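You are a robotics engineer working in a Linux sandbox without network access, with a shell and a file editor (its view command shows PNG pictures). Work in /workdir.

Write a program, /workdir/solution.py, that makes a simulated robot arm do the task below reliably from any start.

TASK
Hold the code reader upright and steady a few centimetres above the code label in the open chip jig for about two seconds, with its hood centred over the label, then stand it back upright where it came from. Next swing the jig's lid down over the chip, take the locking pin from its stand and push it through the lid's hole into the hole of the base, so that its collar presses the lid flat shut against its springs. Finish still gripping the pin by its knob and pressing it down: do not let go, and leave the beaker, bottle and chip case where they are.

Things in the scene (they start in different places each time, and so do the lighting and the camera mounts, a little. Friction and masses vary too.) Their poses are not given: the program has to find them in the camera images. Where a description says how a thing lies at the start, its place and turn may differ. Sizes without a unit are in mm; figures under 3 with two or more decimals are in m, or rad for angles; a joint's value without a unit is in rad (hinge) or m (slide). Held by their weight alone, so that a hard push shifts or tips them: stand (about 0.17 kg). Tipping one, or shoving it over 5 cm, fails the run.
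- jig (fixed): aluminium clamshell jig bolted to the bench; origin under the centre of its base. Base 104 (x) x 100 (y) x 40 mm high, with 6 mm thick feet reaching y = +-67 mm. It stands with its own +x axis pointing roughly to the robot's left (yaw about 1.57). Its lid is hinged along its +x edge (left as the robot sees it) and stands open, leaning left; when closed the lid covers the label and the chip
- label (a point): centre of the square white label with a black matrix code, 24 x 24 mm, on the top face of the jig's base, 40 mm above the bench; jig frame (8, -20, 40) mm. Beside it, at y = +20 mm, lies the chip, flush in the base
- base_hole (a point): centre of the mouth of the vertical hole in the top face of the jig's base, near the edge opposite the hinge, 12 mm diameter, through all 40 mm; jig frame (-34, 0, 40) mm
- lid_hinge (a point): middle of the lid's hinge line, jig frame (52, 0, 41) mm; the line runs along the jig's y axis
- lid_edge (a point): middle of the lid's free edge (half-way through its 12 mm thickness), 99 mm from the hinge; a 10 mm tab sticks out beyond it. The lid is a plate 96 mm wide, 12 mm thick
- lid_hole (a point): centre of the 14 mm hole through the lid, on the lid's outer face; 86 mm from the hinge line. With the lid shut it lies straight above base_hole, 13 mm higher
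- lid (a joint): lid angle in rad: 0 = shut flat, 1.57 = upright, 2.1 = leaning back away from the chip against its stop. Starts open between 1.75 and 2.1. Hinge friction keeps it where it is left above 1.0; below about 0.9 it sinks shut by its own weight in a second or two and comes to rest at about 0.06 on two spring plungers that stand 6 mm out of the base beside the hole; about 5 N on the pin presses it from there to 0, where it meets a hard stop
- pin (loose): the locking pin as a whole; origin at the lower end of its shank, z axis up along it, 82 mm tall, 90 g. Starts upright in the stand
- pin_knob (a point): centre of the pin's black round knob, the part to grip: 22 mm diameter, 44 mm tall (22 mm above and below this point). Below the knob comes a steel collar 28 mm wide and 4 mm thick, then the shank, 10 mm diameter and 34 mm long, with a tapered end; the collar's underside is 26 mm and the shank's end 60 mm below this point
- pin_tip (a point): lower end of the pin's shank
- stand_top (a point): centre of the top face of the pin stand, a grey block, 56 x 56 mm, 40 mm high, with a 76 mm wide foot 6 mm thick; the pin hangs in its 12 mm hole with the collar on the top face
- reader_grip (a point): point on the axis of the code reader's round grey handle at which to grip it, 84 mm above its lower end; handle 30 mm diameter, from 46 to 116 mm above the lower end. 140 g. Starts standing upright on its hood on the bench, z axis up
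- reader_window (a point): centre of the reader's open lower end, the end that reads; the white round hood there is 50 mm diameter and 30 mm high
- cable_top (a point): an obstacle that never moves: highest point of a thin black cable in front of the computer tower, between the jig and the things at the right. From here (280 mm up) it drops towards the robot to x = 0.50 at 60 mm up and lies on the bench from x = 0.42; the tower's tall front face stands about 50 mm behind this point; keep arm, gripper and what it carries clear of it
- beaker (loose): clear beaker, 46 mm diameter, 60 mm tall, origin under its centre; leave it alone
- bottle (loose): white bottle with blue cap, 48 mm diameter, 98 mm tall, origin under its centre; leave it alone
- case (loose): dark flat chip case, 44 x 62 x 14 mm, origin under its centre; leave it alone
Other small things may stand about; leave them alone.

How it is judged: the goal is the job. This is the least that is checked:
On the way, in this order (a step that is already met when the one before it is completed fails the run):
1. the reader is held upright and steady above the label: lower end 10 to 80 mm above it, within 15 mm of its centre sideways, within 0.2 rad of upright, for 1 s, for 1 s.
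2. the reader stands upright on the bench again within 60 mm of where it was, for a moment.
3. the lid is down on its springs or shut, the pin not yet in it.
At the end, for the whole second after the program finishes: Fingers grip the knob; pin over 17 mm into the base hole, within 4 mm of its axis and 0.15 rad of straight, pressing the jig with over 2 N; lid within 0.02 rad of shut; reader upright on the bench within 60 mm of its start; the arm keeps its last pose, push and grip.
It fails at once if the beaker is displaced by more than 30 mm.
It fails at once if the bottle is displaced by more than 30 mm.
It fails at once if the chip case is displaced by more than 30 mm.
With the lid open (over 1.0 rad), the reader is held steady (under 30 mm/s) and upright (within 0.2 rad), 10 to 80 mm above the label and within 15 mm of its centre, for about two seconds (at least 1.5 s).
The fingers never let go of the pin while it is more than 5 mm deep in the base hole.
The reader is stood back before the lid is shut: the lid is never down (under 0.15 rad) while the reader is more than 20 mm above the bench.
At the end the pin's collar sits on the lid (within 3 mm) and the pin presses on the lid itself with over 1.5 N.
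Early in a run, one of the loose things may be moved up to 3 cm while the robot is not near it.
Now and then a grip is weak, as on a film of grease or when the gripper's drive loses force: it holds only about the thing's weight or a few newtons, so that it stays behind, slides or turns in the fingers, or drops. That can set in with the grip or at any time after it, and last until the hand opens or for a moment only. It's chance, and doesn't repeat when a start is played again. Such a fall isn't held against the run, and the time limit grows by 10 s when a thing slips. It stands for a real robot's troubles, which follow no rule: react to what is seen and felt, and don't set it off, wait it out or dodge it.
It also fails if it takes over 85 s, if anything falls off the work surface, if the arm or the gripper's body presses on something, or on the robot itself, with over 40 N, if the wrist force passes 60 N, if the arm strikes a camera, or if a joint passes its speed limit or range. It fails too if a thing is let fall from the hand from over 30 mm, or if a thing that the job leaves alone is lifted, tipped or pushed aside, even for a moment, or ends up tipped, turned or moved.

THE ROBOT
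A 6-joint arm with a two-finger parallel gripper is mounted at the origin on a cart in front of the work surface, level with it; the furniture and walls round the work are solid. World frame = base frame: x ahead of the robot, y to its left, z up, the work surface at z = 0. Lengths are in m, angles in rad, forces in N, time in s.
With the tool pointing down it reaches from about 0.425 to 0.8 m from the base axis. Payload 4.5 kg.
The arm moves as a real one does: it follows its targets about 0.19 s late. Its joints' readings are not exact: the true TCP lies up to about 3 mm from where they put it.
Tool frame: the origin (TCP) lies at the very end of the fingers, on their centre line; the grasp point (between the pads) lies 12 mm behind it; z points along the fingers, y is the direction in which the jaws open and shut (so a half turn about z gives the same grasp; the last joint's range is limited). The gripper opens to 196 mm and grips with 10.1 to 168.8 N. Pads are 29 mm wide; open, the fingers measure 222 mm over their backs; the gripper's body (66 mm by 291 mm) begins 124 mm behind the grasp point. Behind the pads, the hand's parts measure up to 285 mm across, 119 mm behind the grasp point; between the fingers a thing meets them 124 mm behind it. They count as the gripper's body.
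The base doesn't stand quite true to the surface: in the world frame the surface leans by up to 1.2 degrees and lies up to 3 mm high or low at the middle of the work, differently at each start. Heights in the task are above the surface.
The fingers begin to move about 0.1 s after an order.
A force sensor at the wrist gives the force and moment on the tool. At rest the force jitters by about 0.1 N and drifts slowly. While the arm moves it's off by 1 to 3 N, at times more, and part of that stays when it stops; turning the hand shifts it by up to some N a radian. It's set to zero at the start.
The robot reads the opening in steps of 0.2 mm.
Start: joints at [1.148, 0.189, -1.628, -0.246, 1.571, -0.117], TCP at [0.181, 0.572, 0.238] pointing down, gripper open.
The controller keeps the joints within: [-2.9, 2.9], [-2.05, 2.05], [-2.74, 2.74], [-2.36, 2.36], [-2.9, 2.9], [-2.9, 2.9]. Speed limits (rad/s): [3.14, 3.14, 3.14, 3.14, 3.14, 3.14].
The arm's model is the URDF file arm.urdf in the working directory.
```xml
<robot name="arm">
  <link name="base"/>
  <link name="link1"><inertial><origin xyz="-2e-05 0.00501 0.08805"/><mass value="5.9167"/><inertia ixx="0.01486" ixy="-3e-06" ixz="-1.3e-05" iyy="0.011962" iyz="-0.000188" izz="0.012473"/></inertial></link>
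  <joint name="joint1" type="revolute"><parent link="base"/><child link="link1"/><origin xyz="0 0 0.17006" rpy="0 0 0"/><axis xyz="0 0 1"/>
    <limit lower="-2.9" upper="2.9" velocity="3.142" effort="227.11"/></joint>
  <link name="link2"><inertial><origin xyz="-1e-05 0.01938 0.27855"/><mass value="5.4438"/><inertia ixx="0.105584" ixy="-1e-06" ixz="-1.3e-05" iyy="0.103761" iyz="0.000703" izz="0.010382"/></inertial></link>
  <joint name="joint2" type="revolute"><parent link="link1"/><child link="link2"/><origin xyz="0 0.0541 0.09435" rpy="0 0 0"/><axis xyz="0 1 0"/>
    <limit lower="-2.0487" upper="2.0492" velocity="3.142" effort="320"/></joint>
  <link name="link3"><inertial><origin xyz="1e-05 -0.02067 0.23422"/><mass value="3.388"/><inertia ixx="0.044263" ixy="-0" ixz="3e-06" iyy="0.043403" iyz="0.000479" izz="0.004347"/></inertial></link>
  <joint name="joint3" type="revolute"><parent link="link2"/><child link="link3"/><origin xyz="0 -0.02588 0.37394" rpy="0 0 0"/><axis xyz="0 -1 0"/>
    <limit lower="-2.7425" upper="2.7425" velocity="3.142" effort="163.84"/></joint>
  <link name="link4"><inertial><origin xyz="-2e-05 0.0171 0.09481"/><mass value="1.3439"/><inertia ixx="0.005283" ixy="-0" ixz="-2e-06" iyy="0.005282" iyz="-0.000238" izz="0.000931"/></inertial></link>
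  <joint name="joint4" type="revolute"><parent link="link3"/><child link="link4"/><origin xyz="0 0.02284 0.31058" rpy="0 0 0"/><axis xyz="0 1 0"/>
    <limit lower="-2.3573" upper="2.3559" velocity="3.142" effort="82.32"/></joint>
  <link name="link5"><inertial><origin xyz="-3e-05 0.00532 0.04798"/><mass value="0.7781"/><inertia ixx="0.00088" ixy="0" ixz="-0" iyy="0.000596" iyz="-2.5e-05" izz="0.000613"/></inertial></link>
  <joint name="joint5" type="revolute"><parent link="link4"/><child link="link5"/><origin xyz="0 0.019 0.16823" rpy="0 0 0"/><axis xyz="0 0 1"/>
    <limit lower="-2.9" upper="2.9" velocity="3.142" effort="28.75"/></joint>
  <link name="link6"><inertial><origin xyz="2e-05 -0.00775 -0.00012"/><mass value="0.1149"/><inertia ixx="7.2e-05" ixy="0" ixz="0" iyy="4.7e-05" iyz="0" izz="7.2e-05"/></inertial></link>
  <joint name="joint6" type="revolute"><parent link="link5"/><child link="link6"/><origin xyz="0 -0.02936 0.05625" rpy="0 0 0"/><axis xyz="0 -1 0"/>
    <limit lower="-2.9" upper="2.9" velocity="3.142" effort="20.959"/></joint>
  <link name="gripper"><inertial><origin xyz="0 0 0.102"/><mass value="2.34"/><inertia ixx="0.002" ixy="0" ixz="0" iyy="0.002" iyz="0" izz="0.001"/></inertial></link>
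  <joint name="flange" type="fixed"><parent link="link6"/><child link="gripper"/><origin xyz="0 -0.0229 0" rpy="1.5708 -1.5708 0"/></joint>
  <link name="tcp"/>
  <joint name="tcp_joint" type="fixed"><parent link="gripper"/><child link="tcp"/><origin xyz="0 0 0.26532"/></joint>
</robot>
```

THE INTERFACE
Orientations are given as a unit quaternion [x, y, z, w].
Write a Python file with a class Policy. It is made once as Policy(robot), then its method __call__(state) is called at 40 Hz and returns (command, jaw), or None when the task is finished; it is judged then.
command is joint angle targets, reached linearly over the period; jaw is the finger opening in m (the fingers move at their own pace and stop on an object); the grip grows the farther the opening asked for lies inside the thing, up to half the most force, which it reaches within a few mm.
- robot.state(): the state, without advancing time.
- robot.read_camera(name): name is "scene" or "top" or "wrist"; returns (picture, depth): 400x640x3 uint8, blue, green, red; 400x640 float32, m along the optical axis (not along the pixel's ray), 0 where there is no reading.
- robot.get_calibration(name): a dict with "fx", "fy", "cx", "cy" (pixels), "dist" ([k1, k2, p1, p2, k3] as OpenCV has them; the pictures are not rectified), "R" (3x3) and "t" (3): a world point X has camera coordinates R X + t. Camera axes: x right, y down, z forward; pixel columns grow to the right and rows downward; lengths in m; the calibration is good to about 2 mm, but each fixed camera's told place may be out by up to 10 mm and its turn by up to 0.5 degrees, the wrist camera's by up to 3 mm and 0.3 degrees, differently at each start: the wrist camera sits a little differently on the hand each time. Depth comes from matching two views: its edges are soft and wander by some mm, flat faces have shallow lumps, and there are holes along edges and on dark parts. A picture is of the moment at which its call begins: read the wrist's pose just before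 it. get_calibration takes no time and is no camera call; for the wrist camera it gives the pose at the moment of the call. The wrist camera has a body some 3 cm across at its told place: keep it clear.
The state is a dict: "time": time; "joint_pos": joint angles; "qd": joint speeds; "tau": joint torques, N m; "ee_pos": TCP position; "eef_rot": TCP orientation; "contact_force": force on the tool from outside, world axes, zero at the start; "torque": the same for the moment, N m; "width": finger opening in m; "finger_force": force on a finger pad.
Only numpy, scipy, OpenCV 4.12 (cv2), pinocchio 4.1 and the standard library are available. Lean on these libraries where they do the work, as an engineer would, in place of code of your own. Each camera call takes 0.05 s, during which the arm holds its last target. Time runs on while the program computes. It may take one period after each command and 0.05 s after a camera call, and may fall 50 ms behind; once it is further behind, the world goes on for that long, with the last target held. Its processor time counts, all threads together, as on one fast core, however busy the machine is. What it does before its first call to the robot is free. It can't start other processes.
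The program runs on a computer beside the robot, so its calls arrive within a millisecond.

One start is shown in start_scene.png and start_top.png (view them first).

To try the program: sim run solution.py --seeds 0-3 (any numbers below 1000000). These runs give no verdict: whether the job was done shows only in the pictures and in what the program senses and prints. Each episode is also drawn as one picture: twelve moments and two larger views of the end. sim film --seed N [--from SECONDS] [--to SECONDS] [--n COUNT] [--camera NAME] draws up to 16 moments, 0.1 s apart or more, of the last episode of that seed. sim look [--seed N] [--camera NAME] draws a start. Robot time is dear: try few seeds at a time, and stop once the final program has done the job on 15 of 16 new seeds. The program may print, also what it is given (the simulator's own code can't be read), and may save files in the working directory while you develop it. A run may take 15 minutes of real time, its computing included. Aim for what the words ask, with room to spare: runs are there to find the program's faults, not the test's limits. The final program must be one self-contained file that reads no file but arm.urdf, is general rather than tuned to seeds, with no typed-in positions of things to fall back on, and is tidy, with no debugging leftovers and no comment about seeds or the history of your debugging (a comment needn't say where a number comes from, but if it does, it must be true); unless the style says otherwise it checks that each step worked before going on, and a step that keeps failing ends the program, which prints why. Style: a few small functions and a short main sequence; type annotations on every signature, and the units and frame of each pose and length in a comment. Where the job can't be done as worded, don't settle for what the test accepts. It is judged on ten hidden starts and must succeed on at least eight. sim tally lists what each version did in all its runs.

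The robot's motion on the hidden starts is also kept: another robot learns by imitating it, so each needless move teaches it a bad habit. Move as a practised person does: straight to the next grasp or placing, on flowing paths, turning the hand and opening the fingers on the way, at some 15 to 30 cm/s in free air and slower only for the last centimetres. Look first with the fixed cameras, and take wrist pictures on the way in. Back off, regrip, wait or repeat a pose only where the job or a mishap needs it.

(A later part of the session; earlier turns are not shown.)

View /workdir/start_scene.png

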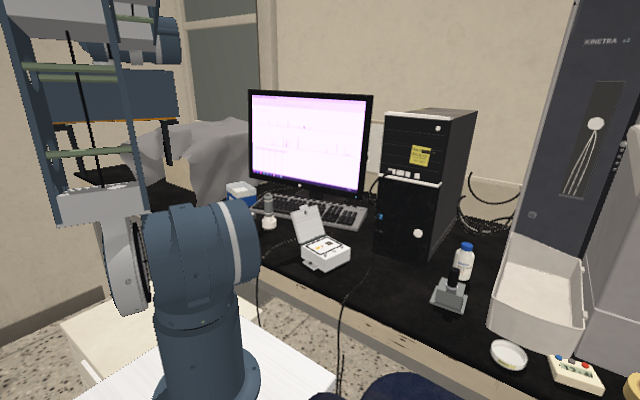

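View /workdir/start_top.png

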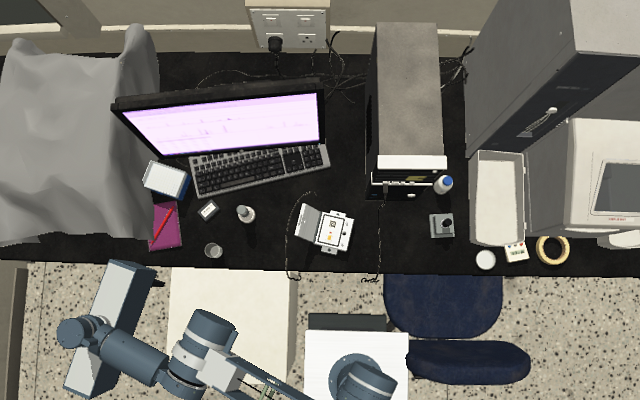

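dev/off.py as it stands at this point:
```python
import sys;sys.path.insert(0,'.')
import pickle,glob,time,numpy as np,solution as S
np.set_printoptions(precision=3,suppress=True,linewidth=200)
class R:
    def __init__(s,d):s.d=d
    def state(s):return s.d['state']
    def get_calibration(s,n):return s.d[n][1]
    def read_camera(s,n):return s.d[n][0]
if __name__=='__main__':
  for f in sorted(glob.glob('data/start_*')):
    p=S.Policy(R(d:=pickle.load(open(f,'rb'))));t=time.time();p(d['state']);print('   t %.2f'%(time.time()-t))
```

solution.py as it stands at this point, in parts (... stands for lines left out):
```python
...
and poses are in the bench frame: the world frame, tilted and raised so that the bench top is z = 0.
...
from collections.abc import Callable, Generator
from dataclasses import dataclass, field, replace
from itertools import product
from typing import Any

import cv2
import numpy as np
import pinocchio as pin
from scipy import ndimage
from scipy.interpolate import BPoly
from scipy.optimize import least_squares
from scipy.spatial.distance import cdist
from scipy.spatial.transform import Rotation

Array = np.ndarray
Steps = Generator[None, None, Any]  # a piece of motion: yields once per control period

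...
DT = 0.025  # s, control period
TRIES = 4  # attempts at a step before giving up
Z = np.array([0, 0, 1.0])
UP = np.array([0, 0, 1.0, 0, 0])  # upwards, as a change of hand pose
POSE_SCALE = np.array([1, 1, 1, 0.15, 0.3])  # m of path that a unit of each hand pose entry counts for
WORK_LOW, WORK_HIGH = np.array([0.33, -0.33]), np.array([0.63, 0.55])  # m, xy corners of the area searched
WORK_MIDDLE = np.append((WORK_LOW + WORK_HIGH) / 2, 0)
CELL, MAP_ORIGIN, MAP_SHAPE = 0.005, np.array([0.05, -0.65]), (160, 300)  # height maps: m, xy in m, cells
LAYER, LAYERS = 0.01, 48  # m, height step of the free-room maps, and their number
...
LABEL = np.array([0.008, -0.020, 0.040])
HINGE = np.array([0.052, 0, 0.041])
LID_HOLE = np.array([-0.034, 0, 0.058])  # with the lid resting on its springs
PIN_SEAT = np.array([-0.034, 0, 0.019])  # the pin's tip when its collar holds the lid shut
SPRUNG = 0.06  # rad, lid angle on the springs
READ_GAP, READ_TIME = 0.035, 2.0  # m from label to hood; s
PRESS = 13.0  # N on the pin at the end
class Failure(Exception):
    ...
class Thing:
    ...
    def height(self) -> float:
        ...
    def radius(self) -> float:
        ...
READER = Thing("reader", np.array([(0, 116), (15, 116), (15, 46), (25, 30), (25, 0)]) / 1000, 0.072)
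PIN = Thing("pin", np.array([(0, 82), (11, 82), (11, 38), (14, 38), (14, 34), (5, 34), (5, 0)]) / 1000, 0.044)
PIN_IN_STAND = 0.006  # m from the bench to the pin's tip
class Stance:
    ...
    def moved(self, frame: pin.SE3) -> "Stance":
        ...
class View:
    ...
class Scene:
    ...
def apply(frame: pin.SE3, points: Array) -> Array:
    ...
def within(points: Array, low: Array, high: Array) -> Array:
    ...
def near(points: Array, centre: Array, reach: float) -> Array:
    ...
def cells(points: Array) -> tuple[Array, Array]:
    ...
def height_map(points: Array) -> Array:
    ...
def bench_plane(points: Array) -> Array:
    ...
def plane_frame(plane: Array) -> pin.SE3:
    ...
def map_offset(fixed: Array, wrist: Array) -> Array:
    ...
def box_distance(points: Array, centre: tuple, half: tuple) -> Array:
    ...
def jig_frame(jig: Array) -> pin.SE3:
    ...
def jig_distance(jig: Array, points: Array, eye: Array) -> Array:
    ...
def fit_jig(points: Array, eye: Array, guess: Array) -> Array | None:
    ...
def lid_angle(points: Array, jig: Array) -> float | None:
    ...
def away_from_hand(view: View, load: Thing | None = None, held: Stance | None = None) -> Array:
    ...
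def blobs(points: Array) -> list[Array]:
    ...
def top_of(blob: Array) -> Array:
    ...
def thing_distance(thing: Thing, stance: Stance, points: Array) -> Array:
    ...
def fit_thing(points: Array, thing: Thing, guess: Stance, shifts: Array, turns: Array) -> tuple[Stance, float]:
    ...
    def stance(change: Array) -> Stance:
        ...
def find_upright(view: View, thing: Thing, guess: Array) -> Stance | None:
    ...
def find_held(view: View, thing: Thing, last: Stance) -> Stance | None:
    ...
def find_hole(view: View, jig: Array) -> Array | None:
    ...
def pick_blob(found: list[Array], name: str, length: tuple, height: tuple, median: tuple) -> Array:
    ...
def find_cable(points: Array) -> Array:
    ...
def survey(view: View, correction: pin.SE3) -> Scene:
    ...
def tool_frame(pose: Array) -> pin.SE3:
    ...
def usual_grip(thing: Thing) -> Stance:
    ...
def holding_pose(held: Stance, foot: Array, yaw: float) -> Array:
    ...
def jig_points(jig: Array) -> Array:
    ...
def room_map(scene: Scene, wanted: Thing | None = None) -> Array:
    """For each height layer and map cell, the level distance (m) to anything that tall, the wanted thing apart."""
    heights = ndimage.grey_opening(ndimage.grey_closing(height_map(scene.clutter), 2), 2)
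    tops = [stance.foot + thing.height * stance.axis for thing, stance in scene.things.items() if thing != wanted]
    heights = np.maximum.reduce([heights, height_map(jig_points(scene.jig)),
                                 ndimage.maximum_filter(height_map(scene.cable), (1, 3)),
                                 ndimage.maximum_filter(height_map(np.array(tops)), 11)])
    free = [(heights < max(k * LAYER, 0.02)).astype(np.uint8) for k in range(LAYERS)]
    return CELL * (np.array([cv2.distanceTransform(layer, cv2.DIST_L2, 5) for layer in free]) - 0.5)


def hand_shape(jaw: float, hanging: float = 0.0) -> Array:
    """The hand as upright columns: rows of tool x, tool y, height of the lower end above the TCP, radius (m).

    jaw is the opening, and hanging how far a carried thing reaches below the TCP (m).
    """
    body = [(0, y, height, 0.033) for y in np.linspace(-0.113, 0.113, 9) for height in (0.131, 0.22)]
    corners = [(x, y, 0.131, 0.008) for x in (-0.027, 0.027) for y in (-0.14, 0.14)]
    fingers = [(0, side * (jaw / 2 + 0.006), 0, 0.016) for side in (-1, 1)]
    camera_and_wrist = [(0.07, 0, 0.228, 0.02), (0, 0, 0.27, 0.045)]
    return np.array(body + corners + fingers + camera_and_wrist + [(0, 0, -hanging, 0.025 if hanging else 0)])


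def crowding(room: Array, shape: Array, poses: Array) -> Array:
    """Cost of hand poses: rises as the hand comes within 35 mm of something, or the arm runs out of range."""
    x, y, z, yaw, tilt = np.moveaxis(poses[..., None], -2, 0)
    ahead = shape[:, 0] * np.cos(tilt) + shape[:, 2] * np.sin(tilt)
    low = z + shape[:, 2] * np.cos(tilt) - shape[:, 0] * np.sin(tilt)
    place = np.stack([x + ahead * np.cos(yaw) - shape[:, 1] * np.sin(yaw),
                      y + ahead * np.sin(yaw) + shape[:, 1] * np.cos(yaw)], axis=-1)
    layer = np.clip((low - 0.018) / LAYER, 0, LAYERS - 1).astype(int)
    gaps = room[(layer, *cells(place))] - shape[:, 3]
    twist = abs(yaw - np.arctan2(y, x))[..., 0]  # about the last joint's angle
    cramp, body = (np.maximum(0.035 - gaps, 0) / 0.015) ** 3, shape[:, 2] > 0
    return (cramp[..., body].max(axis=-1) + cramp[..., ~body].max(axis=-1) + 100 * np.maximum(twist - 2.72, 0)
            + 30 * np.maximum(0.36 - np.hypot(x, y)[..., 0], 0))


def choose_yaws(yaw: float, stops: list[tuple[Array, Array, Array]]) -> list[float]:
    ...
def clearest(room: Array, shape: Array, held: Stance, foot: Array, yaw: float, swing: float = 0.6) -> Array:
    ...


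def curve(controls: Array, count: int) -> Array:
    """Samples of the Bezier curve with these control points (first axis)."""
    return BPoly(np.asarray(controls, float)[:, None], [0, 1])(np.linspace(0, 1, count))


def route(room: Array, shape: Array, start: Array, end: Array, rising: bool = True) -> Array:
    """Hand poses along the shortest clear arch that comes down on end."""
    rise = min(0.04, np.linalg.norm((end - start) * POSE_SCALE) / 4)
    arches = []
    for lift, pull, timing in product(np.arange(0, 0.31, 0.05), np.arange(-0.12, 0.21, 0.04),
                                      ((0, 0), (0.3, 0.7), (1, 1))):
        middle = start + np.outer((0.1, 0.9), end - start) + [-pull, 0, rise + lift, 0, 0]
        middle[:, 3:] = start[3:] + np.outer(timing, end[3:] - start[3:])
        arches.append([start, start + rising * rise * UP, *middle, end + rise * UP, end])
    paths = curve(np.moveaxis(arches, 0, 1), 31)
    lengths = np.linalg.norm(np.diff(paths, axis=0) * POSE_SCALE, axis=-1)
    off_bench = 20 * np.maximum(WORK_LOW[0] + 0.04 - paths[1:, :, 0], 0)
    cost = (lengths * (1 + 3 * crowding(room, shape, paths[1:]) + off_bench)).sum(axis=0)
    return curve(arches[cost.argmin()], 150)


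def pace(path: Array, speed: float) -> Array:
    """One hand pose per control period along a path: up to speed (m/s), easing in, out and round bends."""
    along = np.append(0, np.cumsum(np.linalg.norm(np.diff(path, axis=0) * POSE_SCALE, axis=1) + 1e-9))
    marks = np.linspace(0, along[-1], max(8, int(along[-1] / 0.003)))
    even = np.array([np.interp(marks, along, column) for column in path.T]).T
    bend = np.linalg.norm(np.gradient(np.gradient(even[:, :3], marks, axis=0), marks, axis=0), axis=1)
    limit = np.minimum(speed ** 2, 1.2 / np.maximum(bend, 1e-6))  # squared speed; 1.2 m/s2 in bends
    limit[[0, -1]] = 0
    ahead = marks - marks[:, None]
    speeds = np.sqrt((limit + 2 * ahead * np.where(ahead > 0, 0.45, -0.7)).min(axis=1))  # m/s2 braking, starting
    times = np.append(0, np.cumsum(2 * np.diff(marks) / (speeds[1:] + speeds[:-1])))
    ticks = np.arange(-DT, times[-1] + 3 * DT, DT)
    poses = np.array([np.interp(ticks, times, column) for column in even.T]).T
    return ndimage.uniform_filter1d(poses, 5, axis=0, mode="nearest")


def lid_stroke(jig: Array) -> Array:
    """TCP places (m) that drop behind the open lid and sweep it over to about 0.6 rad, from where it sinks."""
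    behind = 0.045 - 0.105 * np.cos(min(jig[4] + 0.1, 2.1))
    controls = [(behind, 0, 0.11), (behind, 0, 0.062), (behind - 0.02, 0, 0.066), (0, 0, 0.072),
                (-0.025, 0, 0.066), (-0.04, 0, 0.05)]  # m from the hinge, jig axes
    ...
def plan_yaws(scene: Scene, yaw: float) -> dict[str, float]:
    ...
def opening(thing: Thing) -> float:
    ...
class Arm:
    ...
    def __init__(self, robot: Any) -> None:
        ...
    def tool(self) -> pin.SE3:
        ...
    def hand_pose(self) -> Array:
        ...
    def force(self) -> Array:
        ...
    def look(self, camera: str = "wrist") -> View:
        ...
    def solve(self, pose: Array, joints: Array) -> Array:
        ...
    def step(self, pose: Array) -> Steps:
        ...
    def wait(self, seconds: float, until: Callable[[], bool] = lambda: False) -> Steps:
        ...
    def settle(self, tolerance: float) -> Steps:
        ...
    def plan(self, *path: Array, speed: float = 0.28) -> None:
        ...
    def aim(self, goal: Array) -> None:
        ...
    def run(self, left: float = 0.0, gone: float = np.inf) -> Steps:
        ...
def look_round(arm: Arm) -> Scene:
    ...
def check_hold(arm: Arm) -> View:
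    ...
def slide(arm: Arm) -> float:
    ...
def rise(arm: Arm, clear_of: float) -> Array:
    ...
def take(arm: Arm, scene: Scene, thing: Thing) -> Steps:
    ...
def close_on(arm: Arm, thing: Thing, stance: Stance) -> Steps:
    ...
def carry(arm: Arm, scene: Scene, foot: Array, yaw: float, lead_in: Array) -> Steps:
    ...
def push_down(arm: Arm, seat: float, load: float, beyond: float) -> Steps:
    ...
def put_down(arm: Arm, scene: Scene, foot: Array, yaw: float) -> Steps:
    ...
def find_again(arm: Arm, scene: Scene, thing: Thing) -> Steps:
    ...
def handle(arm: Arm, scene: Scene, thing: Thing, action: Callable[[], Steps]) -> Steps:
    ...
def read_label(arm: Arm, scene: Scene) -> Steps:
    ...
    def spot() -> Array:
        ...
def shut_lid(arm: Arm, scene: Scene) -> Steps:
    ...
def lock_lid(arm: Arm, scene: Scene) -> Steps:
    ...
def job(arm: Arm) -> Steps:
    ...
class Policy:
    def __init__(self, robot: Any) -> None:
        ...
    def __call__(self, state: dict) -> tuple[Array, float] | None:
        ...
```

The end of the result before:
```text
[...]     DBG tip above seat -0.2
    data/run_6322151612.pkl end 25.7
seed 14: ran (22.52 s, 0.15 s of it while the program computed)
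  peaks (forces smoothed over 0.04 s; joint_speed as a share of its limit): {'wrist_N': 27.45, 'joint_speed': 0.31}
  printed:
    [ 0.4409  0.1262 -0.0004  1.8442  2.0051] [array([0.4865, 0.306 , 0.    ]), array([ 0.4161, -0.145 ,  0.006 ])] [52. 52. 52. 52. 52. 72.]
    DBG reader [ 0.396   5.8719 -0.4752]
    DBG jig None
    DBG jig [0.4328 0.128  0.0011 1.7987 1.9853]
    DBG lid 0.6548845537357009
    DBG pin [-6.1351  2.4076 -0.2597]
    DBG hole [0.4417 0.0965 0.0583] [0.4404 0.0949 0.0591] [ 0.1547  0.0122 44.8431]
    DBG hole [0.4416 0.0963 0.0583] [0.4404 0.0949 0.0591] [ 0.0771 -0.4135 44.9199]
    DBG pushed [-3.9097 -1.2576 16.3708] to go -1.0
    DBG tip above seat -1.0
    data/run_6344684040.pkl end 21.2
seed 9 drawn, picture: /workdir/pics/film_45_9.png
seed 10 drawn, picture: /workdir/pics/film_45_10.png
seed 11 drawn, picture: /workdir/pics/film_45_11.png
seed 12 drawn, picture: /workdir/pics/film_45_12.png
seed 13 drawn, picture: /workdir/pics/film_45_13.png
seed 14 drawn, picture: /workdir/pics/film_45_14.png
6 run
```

```bash
cd /workdir; cat > dev/pl.py <<'E'
import sys;sys.path.insert(0,'dev');sys.path.insert(0,'.')
from off import *
import cv2,io,contextlib
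from scipy.spatial.transform import Rotation as Ro
def gap(P,poses):
    out=[]
    for p in poses:
        L=S.apply(S.tool_frame(p).inverse(),P)
        out.append(min(S.box_distance(L,(0,0,-.185),(.033,.1455,.05)).min(),np.linalg.norm(L-(.07,0,-.246),axis=1).min()-.02))
    return np.array(out)
def routes(sc,arm):
    U=S.UP;Z=S.Z;y=sc.yaws;J=S.jig_frame(sc.jig);R,Pn=S.READER,S.PIN
    hp=lambda th,f,k:S.holding_pose(S.usual_grip(th),f,y[k])
    rf,pf=sc.things[R].foot,sc.things[Pn].foot;rm=S.room_map(sc,R)
    g=hp(R,rf,'reader');lab=hp(R,J.act(S.LABEL)+.035*Z,'label');h=hp(R,rf,'home')
    st=np.array([[*p,y['lid'],0] for p in S.lid_stroke(sc.jig)])
    yield [arm.pose,S.route(rm,S.hand_shape(.07),arm.pose,g+.07*U,False),g]
    yield [g,S.route(rm,S.hand_shape(.03,.072),g+.05*U,lab+.02*U),lab]
    yield [lab,S.route(rm,S.hand_shape(.03,.072),lab,h+.03*U),h]
    yield [h,S.route(rm,S.hand_shape(.03),h+.06*U,st[0]),st]
    sc.jig[4]=.06;rm=S.room_map(sc,Pn);p=hp(Pn,pf,'pin');ho=hp(Pn,J.act(S.LID_HOLE)+.006*Z,'hole')
    yield [st[-1],S.route(rm,S.hand_shape(.062),st[-1]+.022*U,p+.07*U),p]
    yield [p,S.route(rm,S.hand_shape(.022,.044),p+.05*U,ho+.06*U),ho,ho-.045*U]
ims=[];allg=[]
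for k,f in enumerate(sorted(glob.glob('data/start_*'))):
    arm=S.Arm(R(pickle.load(open(f,'rb'))))
    with contextlib.redirect_stdout(io.StringIO()): sc=S.look_round(arm)
    P=sc.clutter[sc.clutter[:,2]>.17];P=P[(P[:,0]<.8)&(abs(P[:,1])<.7)]
    H=S.ndimage.grey_opening(S.ndimage.grey_closing(S.height_map(P),2),2);m=H>0;m&=~S.ndimage.binary_erosion(m,iterations=2);i,j=np.nonzero(m)
    P=np.vstack([np.c_[(np.c_[i,j]+.5)*S.CELL+S.MAP_ORIGIN,np.minimum(H[i,j],z)] for z in np.arange(.18,.5,.03)]+[sc.cable-[0,0,z] for z in(.01,.04,.07,.1)])
    im=cv2.cvtColor(cv2.resize(np.clip(S.height_map(sc.clutter)[:140,40:260]*600,0,200).astype('u1')[::-1,::-1],None,fx=2,fy=2),cv2.COLOR_GRAY2BGR);side=np.zeros((120,440,3),'u1')
    s='';t=time.time();G=[]
    for n,r in enumerate(routes(sc,arm)):
        q=S.pace(np.vstack(r),.28);a=S.signal_lag(q) if hasattr(S,'signal_lag') else S.ndimage.uniform_filter1d(q,11,axis=0,mode='nearest');g=gap(P,a[::2]);G.append(g.min())
        s+=' %3.0f(%.1fs z%.0f x%.0f)'%(g.min()*1e3,len(q)*.025,q[:,2].max()*100,q[:,0].min()*100)
        col=[(255,255,0),(0,255,0),(0,150,0),(0,0,255),(255,0,255),(0,255,255)][n]
        cv2.polylines(im,[np.c_[(.65-q[:,1])*400,(.75-q[:,0])*400].astype('i4')],0,col);cv2.polylines(side,[np.c_[(.65-q[:,1])*400,(.33-q[:,2])*400].astype('i4')],0,col)
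    ims.append(np.vstack([im[40:230],side]));allg.append(G);print('%2d'%k,s,np.degrees(list(sc.yaws.values())).round())
print(np.min(allg,0)*1e3)
cv2.imwrite('data/w.png',np.vstack([np.hstack(ims[i:i+4]) for i in range(0,20,4)]))
E
OMP_NUM_THREADS=1 python3 dev/pl.py
```

View /workdir/pics/film_45_9.png

```text
 0   11(4.0s z24 x18)  23(2.4s z22 x36)  23(2.2s z20 x36)  17(3.4s z21 x35)  45(2.0s z15 x42)  36(2.5s z19 x42) [69. 69. 69. 74. 80. 89.]
 1   12(5.5s z41 x15)  14(2.7s z22 x36)  14(2.6s z23 x36)  29(4.3s z37 x37)  38(2.3s z15 x42)  36(2.8s z19 x42) [-120. -100. -120. -103.  -95.  -86.]
 2   25(3.8s z25 x18)  14(2.4s z22 x34)  13(2.2s z20 x34)  30(3.5s z27 x38)  40(2.2s z15 x47)  32(2.7s z19 x48) [57. 63. 57. 66. 74. 83.]
 3   28(4.7s z26 x18)  12(3.1s z37 x36)  -2(2.4s z23 x36)  26(4.1s z30 x38)  26(2.5s z15 x47)  33(2.9s z19 x48) [-152.  -92. -152.  -29.   43.  115.]
 4  148(2.2s z23 x18)  49(2.3s z25 x38)  49(2.3s z26 x38)  50(2.5s z18 x38)  22(2.9s z22 x33)   8(3.0s z21 x33) [77. 77. 77. 77. 77. 86.]
 5   16(4.0s z24 x18)  13(2.5s z19 x32)  13(2.3s z20 x32)  35(3.6s z21 x36)  39(2.2s z15 x44)  38(2.7s z19 x43) [ 72.  95.  72.  92. 100. 112.]
 6   70(2.3s z24 x18)  33(2.8s z31 x47)  33(2.9s z32 x45)  39(2.7s z18 x45)  23(2.8s z25 x33)  26(2.9s z21 x33) [ 89.  89.  89.  89.  72. 109.]
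 7   12(4.1s z24 x17)  18(2.5s z22 x35)  18(2.3s z20 x35)  20(3.7s z24 x36)  48(2.1s z15 x43)  32(2.6s z19 x43) [72. 77. 72. 80. 86. 92.]
 8  107(2.4s z24 x18)  54(2.3s z25 x43)  54(2.3s z26 x43)  50(2.5s z18 x41)  32(2.8s z22 x34)  23(2.9s z21 x34) [ 92.  92.  92.  92.  92. 106.]
 9   91(2.4s z24 x18)  41(2.2s z25 x45)  41(2.2s z26 x45)  41(2.4s z17 x45)   9(2.7s z22 x36)   1(2.9s z21 x37) [74. 74. 74. 74. 40. 92.]
10   21(4.8s z41 x18)  14(2.9s z25 x36)  11(2.7s z20 x36)  25(4.1s z24 x38)  40(2.4s z15 x42)  36(2.8s z19 x42) [63. 69. 63. 69. 77. 86.]
11  113(2.4s z25 x18)  33(2.3s z25 x43)  33(2.3s z23 x38)  42(2.5s z18 x43)  17(2.7s z22 x35)  22(2.9s z21 x34) [ 97.  97.  95.  95.  63. 115.]
12    0(4.3s z25 x16)   7(3.2s z37 x37)  -9(2.4s z20 x37)  -3(3.8s z21 x37)  32(2.2s z15 x49)  32(2.7s z19 x48) [ 92.  95.  95. 106. 120. 123.]
13   82(2.6s z25 x18)  45(1.8s z19 x46)  42(1.8s z17 x46)  54(2.2s z17 x40)  35(2.4s z22 x38)  26(2.6s z21 x36) [52. 52. 52. 52. 52. 72.]
14   10(4.3s z24 x16)  14(2.6s z22 x34)  12(2.4s z20 x34)  16(3.7s z21 x34)  44(2.2s z15 x44)  34(2.7s z19 x44) [ 86.  92.  86.  92. 100. 109.]
15  130(2.1s z24 x18)  52(2.8s z28 x40)  52(2.8s z29 x40)  48(2.9s z18 x40)  29(3.0s z22 x34)  16(3.0s z21 x35) [ 97.  97.  97.  97.  97. 106.]
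16   58(2.5s z24 x18)  37(2.1s z25 x49)  37(2.2s z26 x49)  42(2.3s z17 x47)  18(2.7s z22 x35)  10(2.8s z21 x34) [72. 72. 72. 72. 60. 89.]
17   84(2.3s z24 x18)  38(2.2s z25 x44)  38(2.2s z26 x44)  42(2.4s z18 x46)  25(2.6s z22 x37)  22(2.8s z21 x34) [69. 69. 66. 66. 63. 83.]
18   72(3.0s z24 x18)  28(2.1s z25 x47)  29(2.1s z26 x47)  40(2.2s z17 x46)  33(2.6s z15 x36)  29(2.7s z19 x38) [-20. -20. -20. -17. -11. -11.]
19   22(3.7s z26 x18)  15(2.9s z37 x38)   8(2.3s z20 x32)  30(3.2s z21 x36)  37(2.3s z15 x45)  32(2.8s z19 x45) [ 57.  80.  57.  77.  89. 100.]
20   97(2.5s z25 x18)  67(2.2s z28 x45)  67(2.2s z29 x45)  71(2.1s z16 x43)  26(2.6s z22 x37)  23(2.8s z21 x35) [77. 77. 77. 77. 77. 80.]
21  116(2.2s z24 x18)  38(2.6s z19 x36)  38(2.5s z20 x36)  34(2.7s z18 x42)   3(2.7s z22 x36)   9(2.9s z21 x35) [ 89.  89.  86.  83.  52. 109.]
22   70(2.2s z24 x18)  40(2.9s z31 x46)  40(2.9s z32 x46)  39(2.7s z18 x43)  23(2.6s z25 x34)  18(2.7s z21 x34) [ 89.  89.  89.  89.  54. 109.]
23   13(4.1s z25 x18)   9(3.1s z37 x37)  -3(2.4s z20 x34)  24(3.8s z24 x35)  57(2.1s z15 x48)  32(2.6s z19 x48) [ 80.  89.  83.  97. 106. 112.]
24   33(4.0s z24 x18)  34(2.0s z19 x39)  34(1.8s z17 x39)  54(3.1s z21 x39)  54(2.3s z15 x42)  53(2.8s z19 x42) [-3. -3. -3. -3. -3. -3.]
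25   20(3.8s z26 x18)  35(2.4s z22 x36)  35(2.2s z20 x36)  33(3.5s z21 x38)  66(2.3s z15 x44)  32(2.8s z19 x44) [60. 60. 60. 63. 69. 69.]
26  136(2.5s z24 x18)  35(2.1s z25 x40)  35(2.2s z26 x40)  35(2.3s z17 x40)   5(2.8s z22 x35)  11(3.0s z21 x36) [ 86.  86.  86.  86.  69. 117.]
27   37(4.2s z24 x18)  34(2.7s z22 x36)  34(2.5s z20 x36)  49(3.9s z27 x36)  86(2.3s z15 x40)  44(2.8s z19 x40) [72. 72. 72. 72. 72. 72.]
[ 0.428  7.14  -9.313 -2.586  3.418  1.167]
```

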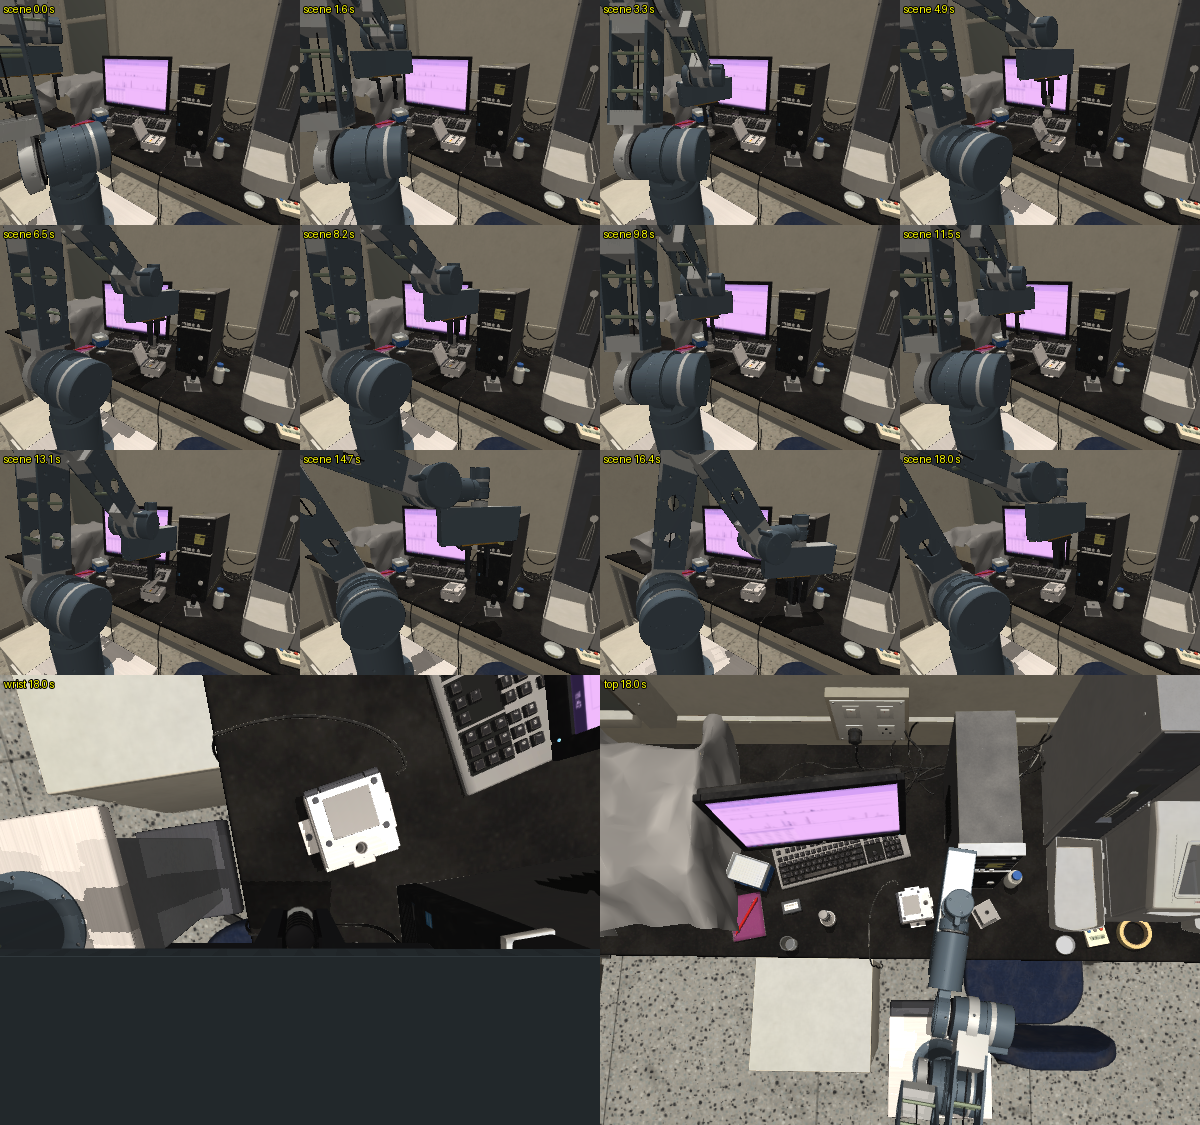

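```bash
cd /workdir; python3 - <<'E'
s=open('solution.py').read()
def rep(a,b):
    global s
    assert s.count(a)==1,a
    s=s.replace(a,b)
a=s.index("def route(");b=s.index("def pace(")
s=s[:a]+'''def route(room: Array, shape: Array, start: Array, end: Array, rising: bool = True) -> Array:
    """Hand poses along a short, smooth and clear arch that comes down on end."""
    ease = min(0.02, np.linalg.norm((end - start) * POSE_SCALE) / 8) * UP
    spline = BSpline(np.r_[0, 0, 0, np.linspace(0, 1, 7), 1, 1, 1], np.eye(9), 3)
    straight = np.array([start, start + rising * ease, *np.linspace(start, end, 5) + 2.5 * ease, end + ease, end])
    straight[2:7] += np.outer([0.08, 0.03, 0, -0.03, -0.08], end - start)

    def paths(shifts: Array, count: int) -> Array:
        """Paths for rows of scaled shifts of the five middle control points, their tilts apart."""
        moves = np.pad(shifts.reshape(-1, 5, 4) / POSE_SCALE[:4], ((0, 0), (2, 2), (0, 1)))
        return spline(np.linspace(0, 1, count)) @ (straight + moves)

    def cost(shifts: Array) -> Array:
        poses = paths(shifts, 43)
        steps = np.diff(poses, axis=1) * POSE_SCALE
        off_bench = 20 * np.maximum(WORK_LOW[0] + 0.04 - poses[:, 1:, 0], 0) * (shape[-1, 3] > 0)
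        weight = 1 + 3 * crowding(room, shape, poses[:, 1:]) + off_bench
        return (np.linalg.norm(steps, axis=2) * weight).sum(axis=1) + 150 * (np.diff(steps, axis=1) ** 2).sum(axis=(1, 2))

    def cost_and_slope(shifts: Array) -> tuple[float, Array]:
        costs = cost(shifts + np.vstack([np.zeros(20), 0.0002 * np.eye(20)]))
        return costs[0], (costs[1:] - costs[0]) / 0.0002

    bulge = np.array([0.6, 1, 1, 1, 0.6])
    starts = np.array([np.outer(bulge, [-pull, 0, lift, turn]).ravel() for pull, lift, turn
                       in product((0, 0.05, 0.1, 0.15), (0, 0.04, 0.08, 0.12), (-0.08, 0, 0.08))])
    best = minimize(lambda x: (lambda c, g: (c, 0.02 * g))(*cost_and_slope(0.02 * x)), starts[cost(starts).argmin()] / 0.02,
                    jac=True, method="L-BFGS-B", options={"maxfun": 40, "ftol": 1e-4})
    return paths(0.02 * best.x, 150)[0]


'''+s[b:]
rep("import BPoly","import BPoly, BSpline");rep("import least_squares","import least_squares, minimize")
a=s.index("    place = np.stack([x + ahead");b=s.index("    twist = abs(yaw")
s=s[:a]+'''    index = [(low - 0.023) / LAYER,
             (x + ahead * np.cos(yaw) - shape[:, 1] * np.sin(yaw) - MAP_ORIGIN[0]) / CELL - 0.5,
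             (y + ahead * np.sin(yaw) + shape[:, 1] * np.cos(yaw) - MAP_ORIGIN[1]) / CELL - 0.5]
    gaps = ndimage.map_coordinates(room, index, order=1, mode="nearest") - shape[:, 3]
'''+s[b:]
rep("np.maximum(0.035 - gaps, 0) / 0.015","np.maximum(0.04 - gaps, 0) / 0.015");rep("within 35 mm","within 40 mm")
rep("""    return CELL * (np.array([cv2.distanceTransform(layer, cv2.DIST_L2, 5) for layer in free]) - 0.5)
""","""    return np.minimum(CELL * (np.array([cv2.distanceTransform(layer, cv2.DIST_L2, 5) for layer in free]) - 0.5), 0.09)
""")
rep("""    body = [(0, y, height, 0.033) for y in np.linspace(-0.113, 0.113, 9) for height in (0.131, 0.22)]
""","""    body = [(0, y, 0.131, 0.033) for y in np.linspace(-0.113, 0.113, 7)]
""")
open('solution.py','w').write(s)
t=open('dev/pl.py').read()
t=t.replace("ims=[];allg=[]","ims=[];allg=[];TT=[];_r=S.route\ndef rt(*a):\n    t=time.process_time();o=_r(*a);TT.append(time.process_time()-t);return o\nS.route=rt").replace("print(np.min(allg,0)*1e3)","print(np.min(allg,0)*1e3,np.mean(TT),np.max(TT))")
open('dev/pl.py','w').write(t)
E
OMP_NUM_THREADS=1 python3 dev/pl.py
```

View /workdir/data/w.png

```text
 0   38(4.0s z23 x18)  36(2.4s z19 x37)  36(2.2s z19 x37)  39(3.5s z19 x38)  45(2.1s z13 x42)  43(2.6s z18 x42) [66. 72. 66. 74. 83. 92.]
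 1   37(5.2s z30 x18)  34(2.9s z19 x37)  35(2.8s z19 x37)  37(4.0s z19 x38)  44(2.4s z13 x42)  43(2.9s z18 x42) [-132.  -97. -132. -100.  -92.  -83.]
 2   39(3.8s z24 x18)  35(2.4s z19 x37)  35(2.1s z19 x38)  39(3.4s z19 x39)  43(2.2s z13 x47)  39(2.8s z18 x48) [52. 66. 52. 66. 66. 86.]
 3   28(4.5s z23 x18)  28(2.6s z19 x37)  28(2.5s z19 x37)  26(3.9s z20 x37)  26(2.5s z13 x47)  33(3.0s z18 x48) [-152.  -92. -152.  -26.   43.  115.]
 4  157(2.1s z23 x18)  43(2.2s z23 x38)  43(2.2s z23 x38)  50(2.6s z16 x38)  36(2.8s z19 x36)  34(3.0s z19 x36) [74. 74. 74. 74. 74. 89.]
 5   39(4.1s z25 x18)  35(2.5s z19 x36)  36(2.2s z20 x36)  37(3.6s z19 x36)  44(2.3s z13 x44)  38(2.8s z18 x43) [ 69.  97.  69.  95. 103. 112.]
 6   70(2.2s z23 x18)  39(2.7s z24 x44)  39(2.5s z25 x47)  46(2.7s z18 x45)  37(2.6s z19 x37)  34(2.8s z20 x37) [ 92.  92.  92.  92.  69. 112.]
 7   34(4.1s z23 x18)  34(2.5s z19 x37)  34(2.3s z20 x37)  34(3.7s z20 x38)  48(2.1s z13 x43)  39(2.7s z18 x43) [72. 80. 72. 80. 86. 95.]
 8  107(2.2s z24 x18)  49(2.3s z23 x43)  49(2.2s z23 x43)  44(2.6s z16 x41)  37(2.7s z20 x36)  35(2.9s z20 x37) [ 89.  89.  89.  89.  89. 109.]
 9   91(3.1s z24 x18)  47(2.2s z24 x45)  47(2.1s z23 x45)  47(2.6s z16 x45)  32(2.7s z19 x38)  32(4.5s z20 x37) [-103. -103. -103. -103. -152.   95.]
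10   36(4.6s z34 x18)  35(2.9s z19 x37)  35(2.7s z19 x37)  36(4.0s z19 x38)  46(2.4s z13 x42)  43(2.9s z18 x42) [60. 72. 60. 72. 83. 89.]
11  120(2.3s z24 x18)  36(2.3s z23 x43)  36(2.2s z23 x43)  42(2.7s z16 x43)  35(2.7s z20 x37)  34(2.9s z20 x37) [100. 100.  97.  95.  60. 120.]
12   38(4.3s z25 x18)  32(2.9s z20 x37)  32(2.6s z20 x37)  35(4.0s z19 x36)  38(2.2s z13 x49)  33(2.7s z18 x48) [ 89.  97.  92. 123. 132. 129.]
13   87(2.5s z24 x18)  45(2.1s z23 x46)  45(2.1s z23 x46)  54(2.3s z16 x40)  35(2.4s z19 x39)  35(2.7s z19 x38) [52. 52. 52. 52. 52. 74.]
14   37(4.2s z23 x18)  34(2.6s z19 x37)  35(2.4s z20 x37)  36(3.7s z19 x37)  50(2.3s z13 x44)  39(2.8s z18 x44) [ 74.  95.  86.  95. 103. 112.]
15  130(2.0s z23 x18)  52(2.7s z23 x40)  52(2.6s z24 x40)  51(3.0s z16 x40)  37(2.9s z19 x37)  36(3.0s z19 x37) [ 97.  97.  97.  97.  97. 109.]
16   57(2.5s z23 x18)  43(2.1s z23 x49)  43(2.1s z23 x49)  49(2.4s z16 x47)  36(2.6s z19 x37)  34(2.9s z19 x37) [74. 74. 74. 74. 60. 92.]
17   83(2.3s z24 x18)  45(2.2s z24 x46)  45(2.2s z23 x46)  42(2.5s z16 x46)  37(2.6s z19 x38)  35(2.8s z19 x37) [72. 72. 69. 66. 60. 86.]
18   66(2.9s z24 x18)  31(2.1s z23 x47)  31(2.1s z23 x47)  47(2.3s z16 x46)  38(2.5s z13 x42)  38(2.7s z18 x42) [-23. -23. -23. -20.  -9.  -9.]
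19   41(3.7s z24 x18)  34(2.4s z19 x37)  34(2.2s z19 x37)  39(3.3s z19 x37)  44(2.4s z13 x45)  39(2.8s z18 x45) [ 52.  80.  52.  80.  92. 106.]
20   97(2.4s z25 x18)  67(2.2s z25 x45)  67(2.1s z24 x45)  71(2.2s z15 x43)  38(2.6s z20 x36)  36(2.8s z20 x37) [77. 77. 77. 77. 77. 83.]
21  117(2.1s z24 x18)  43(2.6s z24 x42)  43(2.5s z24 x41)  37(2.7s z18 x42)  29(2.8s z19 x37)  29(3.0s z20 x37) [ 92.  92.  92.  92.  52. 112.]
22   70(2.2s z24 x18)  40(2.7s z24 x46)  40(2.6s z24 x46)  39(2.7s z17 x43)  36(2.5s z20 x37)  34(2.8s z19 x37) [ 89.  89.  89.  89.  52. 112.]
23   40(4.2s z24 x18)  34(2.7s z19 x37)  36(2.7s z17 x34)  37(4.1s z30 x36)  60(2.2s z13 x48)  35(2.7s z18 x48) [ 77.  92.  80. 100. 106. 115.]
24   65(3.9s z23 x18)  39(2.1s z18 x39)  39(1.8s z16 x39)  59(3.2s z18 x39)  59(2.4s z13 x42)  54(2.9s z18 x42) [-6. -6. -6. -6. -6. -6.]
25   41(3.9s z24 x18)  39(2.4s z19 x38)  37(2.2s z20 x39)  39(3.6s z19 x38)  72(2.3s z13 x44)  45(2.8s z18 x44) [57. 57. 57. 66. 74. 74.]
26  143(2.4s z24 x18)  42(2.1s z23 x40)  42(2.1s z23 x40)  40(2.4s z16 x40)  28(2.9s z19 x36)  28(3.1s z20 x36) [ 89.  89.  89.  89.  66. 120.]
27   45(4.2s z24 x18)  39(2.7s z19 x37)  40(2.5s z19 x37)  41(4.0s z19 x37)  68(2.4s z13 x40)  40(2.9s z18 x40) [66. 66. 66. 60. 54. 54.]
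[28.133 28.133 28.133 26.13  26.097 28.253] 0.03502604041666665 0.07614086799999997
```

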